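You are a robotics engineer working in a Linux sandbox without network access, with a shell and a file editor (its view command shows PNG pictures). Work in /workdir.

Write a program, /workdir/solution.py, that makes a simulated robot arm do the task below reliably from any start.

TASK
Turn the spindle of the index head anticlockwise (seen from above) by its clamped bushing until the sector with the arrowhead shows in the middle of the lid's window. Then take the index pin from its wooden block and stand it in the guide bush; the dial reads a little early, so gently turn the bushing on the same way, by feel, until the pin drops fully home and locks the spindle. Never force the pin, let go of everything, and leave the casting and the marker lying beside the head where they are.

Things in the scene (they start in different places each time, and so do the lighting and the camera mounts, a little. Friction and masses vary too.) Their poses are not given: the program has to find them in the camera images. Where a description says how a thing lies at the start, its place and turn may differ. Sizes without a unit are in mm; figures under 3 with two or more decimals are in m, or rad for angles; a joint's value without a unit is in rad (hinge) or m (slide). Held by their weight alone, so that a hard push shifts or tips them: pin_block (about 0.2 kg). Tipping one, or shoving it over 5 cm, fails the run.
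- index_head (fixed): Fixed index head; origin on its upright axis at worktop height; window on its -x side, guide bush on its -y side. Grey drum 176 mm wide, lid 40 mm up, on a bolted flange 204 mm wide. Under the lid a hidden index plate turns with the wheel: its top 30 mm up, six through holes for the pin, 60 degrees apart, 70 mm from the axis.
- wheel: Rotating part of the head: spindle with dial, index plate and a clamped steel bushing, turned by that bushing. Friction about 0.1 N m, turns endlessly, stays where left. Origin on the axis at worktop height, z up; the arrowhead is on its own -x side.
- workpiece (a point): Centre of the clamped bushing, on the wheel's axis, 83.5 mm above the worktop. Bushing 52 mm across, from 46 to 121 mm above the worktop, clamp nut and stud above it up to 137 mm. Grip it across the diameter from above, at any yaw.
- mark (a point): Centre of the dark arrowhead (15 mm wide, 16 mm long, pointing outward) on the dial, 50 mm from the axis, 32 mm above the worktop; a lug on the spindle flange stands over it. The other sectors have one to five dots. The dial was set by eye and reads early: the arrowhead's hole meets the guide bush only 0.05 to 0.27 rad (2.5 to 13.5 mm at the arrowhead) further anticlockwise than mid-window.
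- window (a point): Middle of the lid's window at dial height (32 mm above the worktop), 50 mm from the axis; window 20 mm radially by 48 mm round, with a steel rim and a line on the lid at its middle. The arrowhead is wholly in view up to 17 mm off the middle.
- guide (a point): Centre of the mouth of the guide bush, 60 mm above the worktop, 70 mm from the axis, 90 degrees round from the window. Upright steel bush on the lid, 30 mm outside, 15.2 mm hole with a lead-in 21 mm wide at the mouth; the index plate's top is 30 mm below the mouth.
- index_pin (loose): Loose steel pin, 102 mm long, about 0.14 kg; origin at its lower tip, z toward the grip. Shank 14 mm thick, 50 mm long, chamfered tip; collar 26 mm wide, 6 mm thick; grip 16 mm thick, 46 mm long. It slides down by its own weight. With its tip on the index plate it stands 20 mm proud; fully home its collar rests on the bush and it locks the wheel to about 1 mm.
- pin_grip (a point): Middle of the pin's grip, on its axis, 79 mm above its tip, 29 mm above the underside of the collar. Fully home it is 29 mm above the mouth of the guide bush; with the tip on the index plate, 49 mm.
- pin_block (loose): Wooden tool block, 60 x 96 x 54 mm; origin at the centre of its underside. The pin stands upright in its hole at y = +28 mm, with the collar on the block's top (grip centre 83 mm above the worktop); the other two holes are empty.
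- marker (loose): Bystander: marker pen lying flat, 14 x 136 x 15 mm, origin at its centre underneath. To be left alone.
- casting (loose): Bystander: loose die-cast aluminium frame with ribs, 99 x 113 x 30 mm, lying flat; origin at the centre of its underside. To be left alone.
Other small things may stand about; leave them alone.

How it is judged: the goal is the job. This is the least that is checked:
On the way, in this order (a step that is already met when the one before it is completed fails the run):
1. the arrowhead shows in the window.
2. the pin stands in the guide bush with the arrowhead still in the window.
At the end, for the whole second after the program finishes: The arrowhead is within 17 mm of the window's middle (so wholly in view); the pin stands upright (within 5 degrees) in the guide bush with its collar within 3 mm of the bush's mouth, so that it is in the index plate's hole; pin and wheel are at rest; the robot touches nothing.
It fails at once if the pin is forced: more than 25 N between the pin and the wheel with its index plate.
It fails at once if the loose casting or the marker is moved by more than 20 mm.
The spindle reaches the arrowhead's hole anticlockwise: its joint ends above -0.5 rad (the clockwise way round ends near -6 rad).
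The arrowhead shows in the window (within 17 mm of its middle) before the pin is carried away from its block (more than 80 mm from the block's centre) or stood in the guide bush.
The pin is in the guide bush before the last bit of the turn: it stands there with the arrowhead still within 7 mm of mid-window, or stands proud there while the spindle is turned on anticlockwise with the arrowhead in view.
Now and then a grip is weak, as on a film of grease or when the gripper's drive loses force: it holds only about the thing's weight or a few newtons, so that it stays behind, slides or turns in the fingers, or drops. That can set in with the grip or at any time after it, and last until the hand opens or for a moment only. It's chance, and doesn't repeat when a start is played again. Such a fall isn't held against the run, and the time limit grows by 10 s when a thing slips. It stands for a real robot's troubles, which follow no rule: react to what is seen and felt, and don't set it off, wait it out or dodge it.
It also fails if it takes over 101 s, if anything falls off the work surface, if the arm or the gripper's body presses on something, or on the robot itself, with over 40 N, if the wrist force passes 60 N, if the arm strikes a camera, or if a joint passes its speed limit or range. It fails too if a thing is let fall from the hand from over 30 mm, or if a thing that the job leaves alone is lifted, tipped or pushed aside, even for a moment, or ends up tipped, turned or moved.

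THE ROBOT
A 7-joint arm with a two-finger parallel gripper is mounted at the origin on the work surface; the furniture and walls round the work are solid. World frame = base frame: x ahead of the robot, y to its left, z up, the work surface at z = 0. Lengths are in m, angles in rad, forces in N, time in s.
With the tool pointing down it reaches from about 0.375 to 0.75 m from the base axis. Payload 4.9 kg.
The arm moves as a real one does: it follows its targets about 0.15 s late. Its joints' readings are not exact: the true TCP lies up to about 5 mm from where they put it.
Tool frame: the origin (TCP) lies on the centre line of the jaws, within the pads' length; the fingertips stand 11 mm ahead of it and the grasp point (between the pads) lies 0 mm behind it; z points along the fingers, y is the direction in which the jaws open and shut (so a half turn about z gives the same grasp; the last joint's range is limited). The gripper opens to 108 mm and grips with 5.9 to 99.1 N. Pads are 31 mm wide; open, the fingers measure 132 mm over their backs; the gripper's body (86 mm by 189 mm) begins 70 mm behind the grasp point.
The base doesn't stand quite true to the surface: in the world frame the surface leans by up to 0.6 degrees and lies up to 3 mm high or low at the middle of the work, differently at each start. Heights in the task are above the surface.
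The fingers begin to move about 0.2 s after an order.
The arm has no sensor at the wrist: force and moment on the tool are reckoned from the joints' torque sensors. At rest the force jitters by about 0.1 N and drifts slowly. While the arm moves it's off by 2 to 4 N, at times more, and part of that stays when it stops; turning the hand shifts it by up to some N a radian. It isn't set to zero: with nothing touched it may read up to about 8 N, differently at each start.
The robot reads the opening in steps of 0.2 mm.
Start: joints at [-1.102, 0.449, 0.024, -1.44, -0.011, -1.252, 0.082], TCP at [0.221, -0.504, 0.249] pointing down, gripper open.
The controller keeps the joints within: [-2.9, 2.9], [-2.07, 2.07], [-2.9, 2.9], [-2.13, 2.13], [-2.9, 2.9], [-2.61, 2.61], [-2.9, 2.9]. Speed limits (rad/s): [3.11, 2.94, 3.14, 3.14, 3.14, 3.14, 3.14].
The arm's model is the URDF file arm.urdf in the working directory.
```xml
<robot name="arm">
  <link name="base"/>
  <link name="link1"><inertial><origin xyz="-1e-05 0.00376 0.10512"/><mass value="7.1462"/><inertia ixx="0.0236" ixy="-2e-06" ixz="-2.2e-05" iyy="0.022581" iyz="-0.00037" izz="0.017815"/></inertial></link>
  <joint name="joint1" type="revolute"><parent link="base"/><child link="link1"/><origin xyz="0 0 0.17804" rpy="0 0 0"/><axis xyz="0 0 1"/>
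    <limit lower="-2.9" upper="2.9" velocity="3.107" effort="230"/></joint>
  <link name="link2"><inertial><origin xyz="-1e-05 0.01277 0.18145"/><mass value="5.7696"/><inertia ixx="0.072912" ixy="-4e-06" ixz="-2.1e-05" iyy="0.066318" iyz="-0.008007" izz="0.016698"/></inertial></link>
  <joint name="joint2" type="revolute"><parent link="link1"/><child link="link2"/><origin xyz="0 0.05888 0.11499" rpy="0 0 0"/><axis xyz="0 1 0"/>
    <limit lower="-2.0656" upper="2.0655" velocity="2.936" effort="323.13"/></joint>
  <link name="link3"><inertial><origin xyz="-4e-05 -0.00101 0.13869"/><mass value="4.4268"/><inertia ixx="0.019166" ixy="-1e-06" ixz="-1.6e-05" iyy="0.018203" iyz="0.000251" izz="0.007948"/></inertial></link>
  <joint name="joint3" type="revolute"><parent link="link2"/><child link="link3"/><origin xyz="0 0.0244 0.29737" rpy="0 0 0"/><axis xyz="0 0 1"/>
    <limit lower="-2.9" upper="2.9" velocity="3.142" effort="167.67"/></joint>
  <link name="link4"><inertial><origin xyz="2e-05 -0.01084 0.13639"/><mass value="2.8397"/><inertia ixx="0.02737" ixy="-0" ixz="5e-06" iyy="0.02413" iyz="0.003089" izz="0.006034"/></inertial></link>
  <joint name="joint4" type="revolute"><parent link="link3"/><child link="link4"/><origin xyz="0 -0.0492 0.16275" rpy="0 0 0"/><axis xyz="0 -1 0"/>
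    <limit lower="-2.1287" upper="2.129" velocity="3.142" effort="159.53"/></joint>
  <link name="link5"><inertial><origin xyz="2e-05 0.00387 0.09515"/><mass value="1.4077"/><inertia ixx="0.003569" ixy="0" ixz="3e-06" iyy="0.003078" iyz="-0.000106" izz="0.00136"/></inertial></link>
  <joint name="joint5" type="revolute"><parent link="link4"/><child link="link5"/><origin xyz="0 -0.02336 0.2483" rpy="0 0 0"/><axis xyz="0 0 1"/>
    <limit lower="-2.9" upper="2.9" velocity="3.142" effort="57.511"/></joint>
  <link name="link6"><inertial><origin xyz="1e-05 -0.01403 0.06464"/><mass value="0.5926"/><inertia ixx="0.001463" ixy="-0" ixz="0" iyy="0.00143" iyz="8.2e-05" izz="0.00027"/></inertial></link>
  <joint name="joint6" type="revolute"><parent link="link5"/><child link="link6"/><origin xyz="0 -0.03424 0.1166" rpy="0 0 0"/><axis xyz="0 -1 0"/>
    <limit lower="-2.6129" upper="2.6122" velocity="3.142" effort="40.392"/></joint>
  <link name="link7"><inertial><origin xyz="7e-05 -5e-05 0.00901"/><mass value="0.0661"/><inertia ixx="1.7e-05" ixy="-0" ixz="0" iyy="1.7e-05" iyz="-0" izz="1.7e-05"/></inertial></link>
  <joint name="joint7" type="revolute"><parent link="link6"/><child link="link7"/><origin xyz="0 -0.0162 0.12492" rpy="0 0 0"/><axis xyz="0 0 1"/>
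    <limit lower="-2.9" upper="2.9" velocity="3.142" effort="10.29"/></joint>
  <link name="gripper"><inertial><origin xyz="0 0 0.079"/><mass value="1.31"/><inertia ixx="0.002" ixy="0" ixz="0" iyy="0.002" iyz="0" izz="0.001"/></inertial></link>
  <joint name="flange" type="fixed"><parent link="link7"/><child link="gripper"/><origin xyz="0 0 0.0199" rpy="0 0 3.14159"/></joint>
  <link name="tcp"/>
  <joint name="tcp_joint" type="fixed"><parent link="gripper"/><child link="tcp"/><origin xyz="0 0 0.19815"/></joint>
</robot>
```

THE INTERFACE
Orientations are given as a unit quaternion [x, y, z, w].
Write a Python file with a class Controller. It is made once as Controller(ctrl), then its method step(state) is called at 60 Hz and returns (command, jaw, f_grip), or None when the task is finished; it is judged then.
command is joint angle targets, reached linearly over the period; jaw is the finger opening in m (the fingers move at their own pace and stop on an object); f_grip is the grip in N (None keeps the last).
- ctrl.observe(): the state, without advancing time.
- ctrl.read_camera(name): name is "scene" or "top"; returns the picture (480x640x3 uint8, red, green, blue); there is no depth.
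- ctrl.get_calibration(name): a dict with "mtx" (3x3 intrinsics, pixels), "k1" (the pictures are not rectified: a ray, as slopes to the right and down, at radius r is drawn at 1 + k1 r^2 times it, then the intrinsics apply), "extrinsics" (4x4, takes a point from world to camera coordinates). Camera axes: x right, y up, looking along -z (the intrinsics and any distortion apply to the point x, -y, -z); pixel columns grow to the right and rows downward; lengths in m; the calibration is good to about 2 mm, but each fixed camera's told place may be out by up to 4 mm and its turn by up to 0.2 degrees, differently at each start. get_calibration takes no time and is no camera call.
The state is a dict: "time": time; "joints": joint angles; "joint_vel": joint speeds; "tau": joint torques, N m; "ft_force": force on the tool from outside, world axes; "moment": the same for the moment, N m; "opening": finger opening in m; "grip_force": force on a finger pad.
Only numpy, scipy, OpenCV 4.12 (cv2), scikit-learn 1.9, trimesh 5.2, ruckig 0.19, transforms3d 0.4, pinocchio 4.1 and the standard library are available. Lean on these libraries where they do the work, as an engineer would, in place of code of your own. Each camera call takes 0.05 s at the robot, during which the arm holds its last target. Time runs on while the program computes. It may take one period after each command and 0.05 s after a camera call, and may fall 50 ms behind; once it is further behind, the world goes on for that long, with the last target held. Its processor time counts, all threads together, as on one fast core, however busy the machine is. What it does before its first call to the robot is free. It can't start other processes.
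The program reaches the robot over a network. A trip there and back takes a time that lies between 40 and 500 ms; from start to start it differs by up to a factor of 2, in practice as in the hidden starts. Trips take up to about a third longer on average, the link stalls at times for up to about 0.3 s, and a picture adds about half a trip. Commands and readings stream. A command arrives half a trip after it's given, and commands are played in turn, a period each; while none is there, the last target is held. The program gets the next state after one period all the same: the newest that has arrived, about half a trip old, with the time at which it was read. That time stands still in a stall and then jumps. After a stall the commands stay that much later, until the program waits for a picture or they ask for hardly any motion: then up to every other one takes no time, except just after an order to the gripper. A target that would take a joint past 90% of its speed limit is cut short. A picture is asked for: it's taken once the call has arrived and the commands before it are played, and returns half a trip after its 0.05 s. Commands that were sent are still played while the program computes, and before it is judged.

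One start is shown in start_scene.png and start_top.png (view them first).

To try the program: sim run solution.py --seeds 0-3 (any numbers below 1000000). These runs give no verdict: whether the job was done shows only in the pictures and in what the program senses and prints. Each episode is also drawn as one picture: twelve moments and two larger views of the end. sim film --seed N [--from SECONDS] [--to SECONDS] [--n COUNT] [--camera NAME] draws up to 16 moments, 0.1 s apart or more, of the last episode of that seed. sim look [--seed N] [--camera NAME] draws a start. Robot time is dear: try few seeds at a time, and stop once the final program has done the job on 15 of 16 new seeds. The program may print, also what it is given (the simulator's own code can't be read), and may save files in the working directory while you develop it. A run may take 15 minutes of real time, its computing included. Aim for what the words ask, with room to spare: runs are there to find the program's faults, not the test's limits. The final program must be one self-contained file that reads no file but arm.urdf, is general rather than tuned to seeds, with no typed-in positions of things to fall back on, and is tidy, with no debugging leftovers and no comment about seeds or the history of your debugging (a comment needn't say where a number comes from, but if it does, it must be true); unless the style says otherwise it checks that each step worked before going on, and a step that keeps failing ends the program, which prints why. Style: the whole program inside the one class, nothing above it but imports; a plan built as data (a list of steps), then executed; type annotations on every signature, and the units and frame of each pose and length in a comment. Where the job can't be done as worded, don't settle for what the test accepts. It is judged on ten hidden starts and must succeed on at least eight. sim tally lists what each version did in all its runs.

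View /workdir/start_scene.png

View /workdir/start_top.png

```bash
cd /workdir; ls -la; sim --help; sim run --help; sim look --help; sim film --help; nproc; python -V
```

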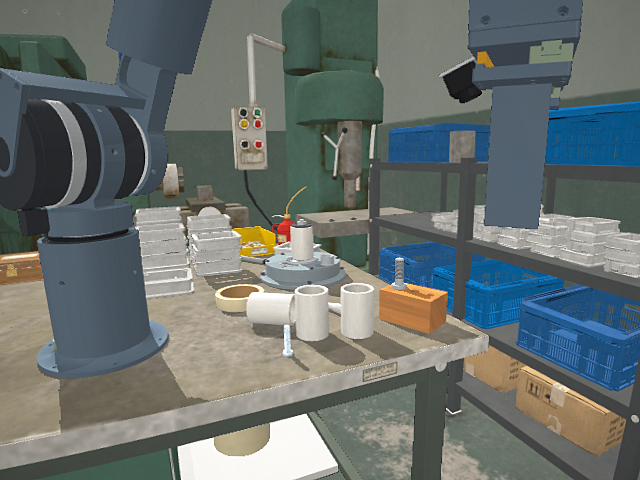

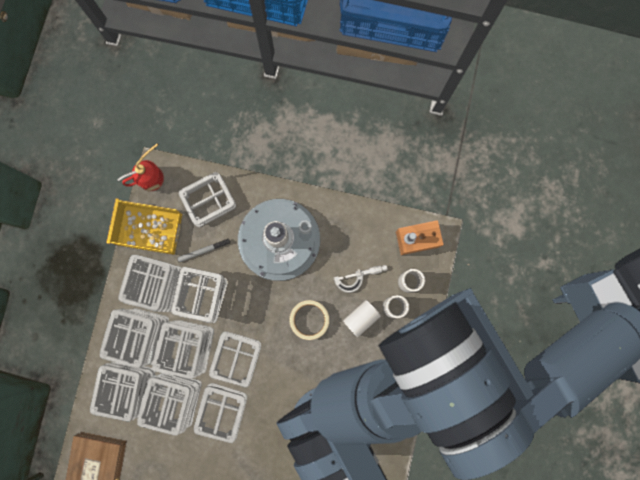

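```text
total 884
drwxr-xr-x  3 agent agent   4096 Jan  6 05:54 .
drwxr-xr-x 23 root  root    4096 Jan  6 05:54 ..
-rw-r--r--  1 agent agent   3480 Jan  1  1970 arm.urdf
drwxr-xr-x  2 agent agent   4096 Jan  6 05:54 pics
-rw-r--r--  1 agent agent 456676 Jan  1  1970 start_scene.png
-rw-r--r--  1 agent agent 429469 Jan  1  1970 start_top.png
usage: sim [-h] {run,look,film,tally} ...

positional arguments:
  {run,look,film,tally}

options:
  -h, --help            show this help message and exit
usage: sim run [-h] [--seeds SEEDS] [--film] program

positional arguments:
  program

options:
  -h, --help     show this help message and exit
  --seeds SEEDS
  --film
usage: sim look [-h] [--seed SEED] [--camera CAMERA]

options:
  -h, --help       show this help message and exit
  --seed SEED
  --camera CAMERA
usage: sim film [-h] [--seed SEED] [--from START] [--to STOP] [--n N]
                [--camera CAMERA]

options:
  -h, --help       show this help message and exit
  --seed SEED
  --from START
  --to STOP
  --n N
  --camera CAMERA
4
Python 3.13.15
```

```bash
cd /workdir; cat arm.urdf | head -5; ls pics; for s in 1 2; do sim look --seed $s; sim look --seed $s --camera top; done; sim tally; ls -la pics
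```

```bash
cd /workdir; mkdir -p dev; python -c "
import cv2
a=cv2.imread('start_top.png');b=cv2.imread('start_scene.png')
cv2.imwrite('dev/z.png',np.vstack([cv2.resize(a[180:300,220:460],None,fx=5,fy=5,interpolation=cv2.INTER_CUBIC),cv2.resize(b[210:340,230:470],None,fx=5,fy=5,interpolation=cv2.INTER_CUBIC)])) if (np:=__import__('numpy')) else 0"
```

View /workdir/dev/z.png

```text
<robot name="arm">
  <link name="base"/>
  <link name="link1"><inertial><origin xyz="-1e-05 0.00376 0.10512"/><mass value="7.1462"/><inertia ixx="0.0236" ixy="-2e-06" ixz="-2.2e-05" iyy="0.022581" iyz="-0.00037" izz="0.017815"/></inertial></link>
  <joint name="joint1" type="revolute"><parent link="base"/><child link="link1"/><origin xyz="0 0 0.17804" rpy="0 0 0"/><axis xyz="0 0 1"/>
    <limit lower="-2.9" upper="2.9" velocity="3.107" effort="230"/></joint>
picture: /workdir/pics/look_1.png
picture: /workdir/pics/look_2.png
picture: /workdir/pics/look_3.png
picture: /workdir/pics/look_4.png
no runs yet
total 1792
drwxr-xr-x 2 agent agent   4096 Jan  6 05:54 .
drwxr-xr-x 3 agent agent   4096 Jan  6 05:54 ..
-rw-r--r-- 1 agent agent 466591 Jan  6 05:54 look_1.png
-rw-r--r-- 1 agent agent 439081 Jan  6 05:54 look_2.png
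-rw-r--r-- 1 agent agent 465768 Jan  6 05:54 look_3.png
-rw-r--r-- 1 agent agent 447107 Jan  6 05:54 look_4.png
```

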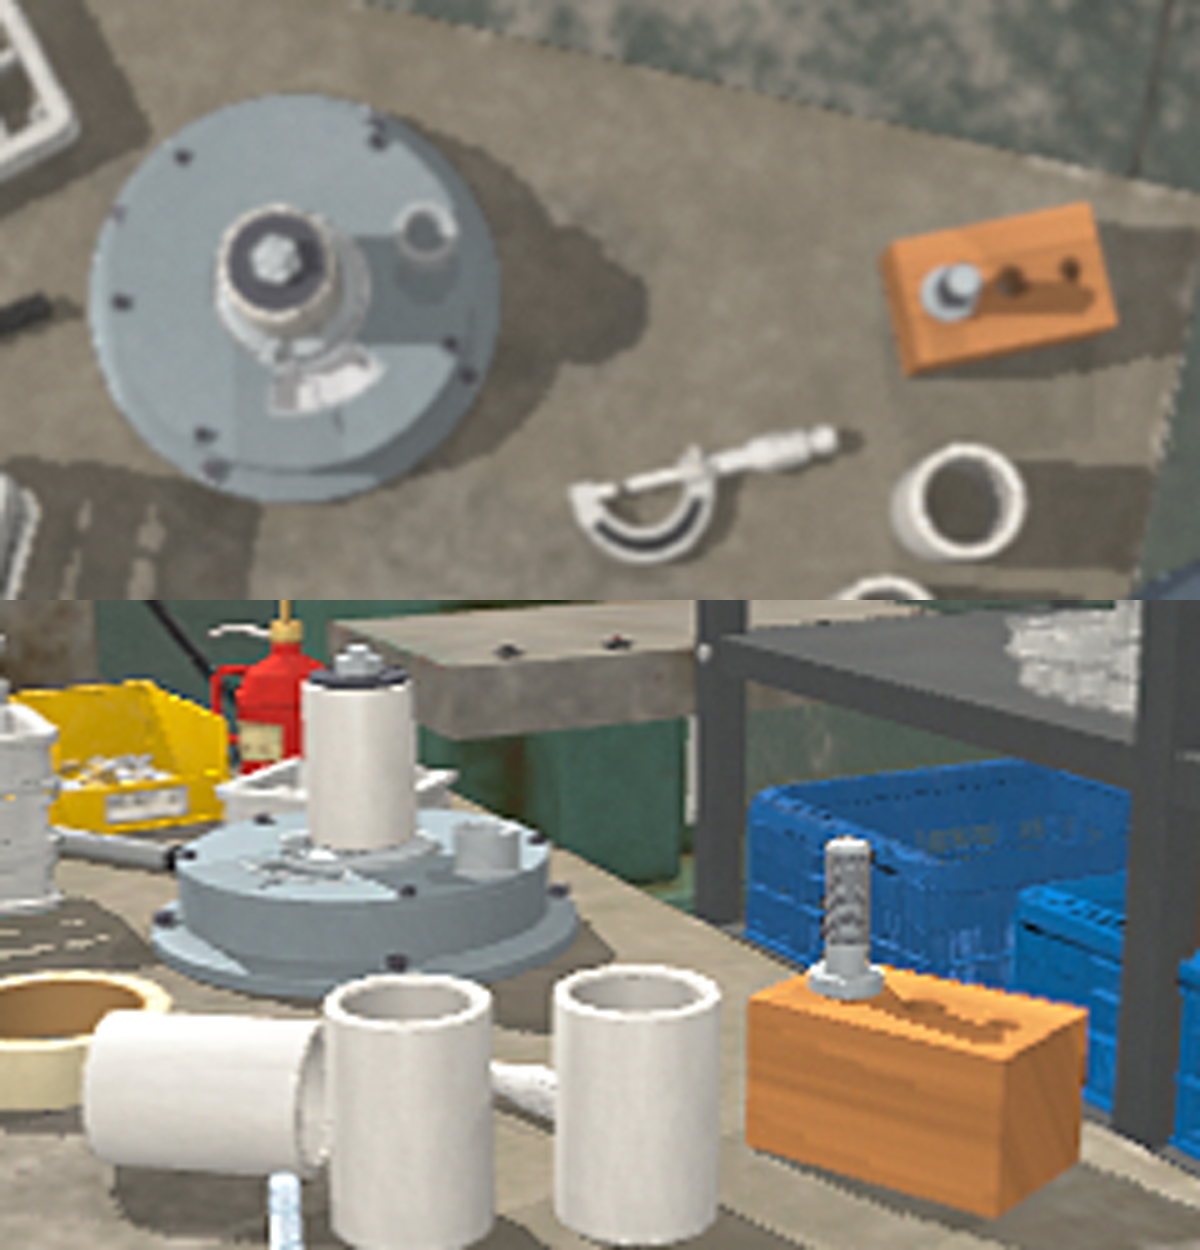

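```bash
cd /workdir; mkdir -p dev/cap; cat > dev/capture.py <<'E'
import numpy as np, pickle, time, os
class Controller:
    def __init__(s, ctrl):
        s.c=ctrl
        d={}
        t0=ctrl.observe()
        for n in ('top','scene'):
            d[n]=ctrl.read_camera(n); d[n+'_cal']=ctrl.get_calibration(n)
            print(n, ctrl.observe()['time'])
        d['top2']=ctrl.read_camera('top')
        d['state']=ctrl.observe()
        k=len(os.listdir('/workdir/dev/cap'))
        pickle.dump(d,open(f'/workdir/dev/cap/{k:03d}.pkl','wb'))
        if k==0: print(t0, d['state'], d['top_cal'], d['scene_cal'])
    def step(s, st):
        return None
E
time sim run dev/capture.py --seeds 0-0; ls dev/cap pics
```

```text
seed 0: ran (3.48 s)
  peaks (forces smoothed over 0.04 s; joint_speed as a share of its limit): {'wrist_N': 0.03, 'joint_speed': 0.0}
  printed:
    top 0.5083
    scene 1.275
    {'time': 0.0, 'joints': array([-1.10179869,  0.44992567,  0.02435046, -1.44056849, -0.01105289,
           -1.25233374,  0.08160232]), 'joint_vel': array([-0.00058799, -0.00018465, -0.00070558,  0.00054779,  0.00022687,
            0.00013225,  0.00010444]), 'tau': array([ -1.24921198, -40.94531451,  -3.08017324,  15.83532219,
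            -1.43851334,   0.18765371,   0.05847364]), 'ft_force': array([ 1.50828009,  1.35088307, -2.16397896]), 'moment': array([ 0.21246244, -0.15418538,  0.05122983]), 'grip_force': 0.0, 'opening': 0.1075} {'time': 1.9167, 'joints': array([-1.10179748,  0.44992831,  0.02434906, -1.44056942, -0.01105244,
           -1.25232792,  0.0816    ]), 'joint_vel': array([-5.48686945e-06,  1.86296631e-04, -1.77768300e-04,  2.59058505e-04,
           -2.94870731e-04, -4.11238273e-05, -1.55679038e-05]), 'tau': array([ -1.36414806, -40.96452167,  -3.2110547 ,  15.78191339,
            -1.50503883,   0.13122155,   0.0514202 ]), 'ft_force': array([ 1.81197922,  1.21359426, -2.11925493]), 'moment': array([ 0.20287308, -0.19685275,  0.05265611]), 'grip_force': 0.0, 'opening': 0.1075} {'mtx': array([[574.33537764,   0.        , 306.22200812],
           [  0.        , 574.33537764, 240.65022605],
           [  0.        ,   0.        ,   1.        ]]), 'k1': -0.08495483944567084, 'extrinsics': array([[ 0.00405213, -0.99998633, -0.00330395,  0.0356334 ],
           [ 0.98957486,  0.00353424,  0.14397605, -0.44821996],
           [-0.1439624 , -0.00385291,  0.98957566, -1.33051996],
           [ 0.        ,  0.        ,  0.        ,  1.        ]])} {'mtx': array([[400.1920616 ,   0.        , 321.84376484],
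           [  0.        , 400.1920616 , 244.58812976],
           [  0.        ,   0.        ,   1.        ]]), 'k1': -0.0630162408314927, 'extrinsics': array([[ 0.80570805, -0.59135346, -0.03369907, -0.32918255],
           [ 0.14538072,  0.14228368,  0.97909131, -0.1402783 ],
           [-0.57419421, -0.79376095,  0.20061049, -0.60796948],
           [ 0.        ,  0.        ,  0.        ,  1.        ]])}
1 run
dev/cap:
000.pkl

pics:
look_1.png
look_2.png
look_3.png
look_4.png

real	0m6.218s
user	0m0.026s
sys	0m0.007s
```

```bash
cd /workdir; for s in 1 2 3 4 5 6 7 8 9 10 11; do sim run dev/capture.py --seeds $s-$s | grep -E "seed|top|scene" | tr '\n' ' '; echo; done
cat > dev/mont.py <<'E'
import pickle,glob,cv2,numpy as np
fs=sorted(glob.glob('dev/cap/*.pkl'))
T=[];S=[]
for f in fs:
    d=pickle.load(open(f,'rb'))
    T.append(cv2.resize(d['top'][130:350,160:490,::-1],None,fx=1.7,fy=1.7,interpolation=cv2.INTER_CUBIC))
    S.append(cv2.resize(d['scene'][170:390,170:500,::-1],None,fx=1.7,fy=1.7,interpolation=cv2.INTER_CUBIC))
    for n in('top','scene'):
        E=d[n+'_cal']['extrinsics']; print(n,np.linalg.inv(E)[:3,3].round(3),round(d[n+'_cal']['mtx'][0,0]),end=' ')
    print(np.std(d['top'].astype(float)-d['top2']))
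for n,L in(('T',T),('S',S)):
    cv2.imwrite(f'dev/{n}.png',np.vstack([np.hstack(L[i:i+3]) for i in range(0,12,3)]))
E
python dev/mont.py
```

View /workdir/dev/T.png

View /workdir/dev/S.png

```text
seed 1: ran (3.73 s)     top 0.5667     scene 1.3083 
seed 2: ran (3.66 s)     top 0.5167     scene 1.3333 
seed 3: ran (3.51 s)     top 0.5167     scene 1.175 
seed 4: ran (3.0 s)     top 0.4083     scene 1.0417 
seed 5: ran (2.97 s)     top 0.4833     scene 1.025 
seed 6: ran (3.0 s)     top 0.3833     scene 0.9417 
seed 7: ran (4.03 s)     top 0.6583     scene 1.625 
seed 8: ran (3.52 s)     top 0.525     scene 1.2583 
seed 9: ran (3.53 s)     top 0.5667     scene 1.3 
seed 10: ran (3.38 s)     top 0.4167     scene 1.1917 
seed 11: ran (3.08 s)     top 0.4667     scene 0.9583 
top [0.252 0.032 1.381] 574 scene [-0.063 -0.657  0.248] 400 1.2535387677479266
top [0.265 0.029 1.377] 574 scene [-0.046 -0.638  0.258] 400 1.2723060703507385
top [0.236 0.012 1.401] 574 scene [-0.068 -0.66   0.254] 400 1.2649912211840857
top [0.24  0.017 1.393] 574 scene [-0.061 -0.647  0.255] 400 1.2586846651927752
top [0.264 0.029 1.377] 574 scene [-0.05  -0.635  0.281] 400 1.2826956426528409
top [0.23  0.015 1.402] 574 scene [-0.058 -0.632  0.245] 400 1.300960953732453
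top [0.248 0.006 1.406] 574 scene [-0.044 -0.63   0.28 ] 400 1.3374317529523778
top [0.249 0.027 1.372] 574 scene [-0.078 -0.653  0.241] 400 1.3357186122764007
top [0.233 0.036 1.393] 574 scene [-0.079 -0.637  0.273] 400 1.2716949193657543
top [0.235 0.026 1.399] 574 scene [-0.064 -0.624  0.256] 400 1.2997389056806383
top [0.251 0.02  1.408] 574 scene [-0.075 -0.638  0.251] 400 1.2150539305387438
top [0.226 0.03  1.369] 574 scene [-0.077 -0.632  0.269] 400 1.2950405135418737
```

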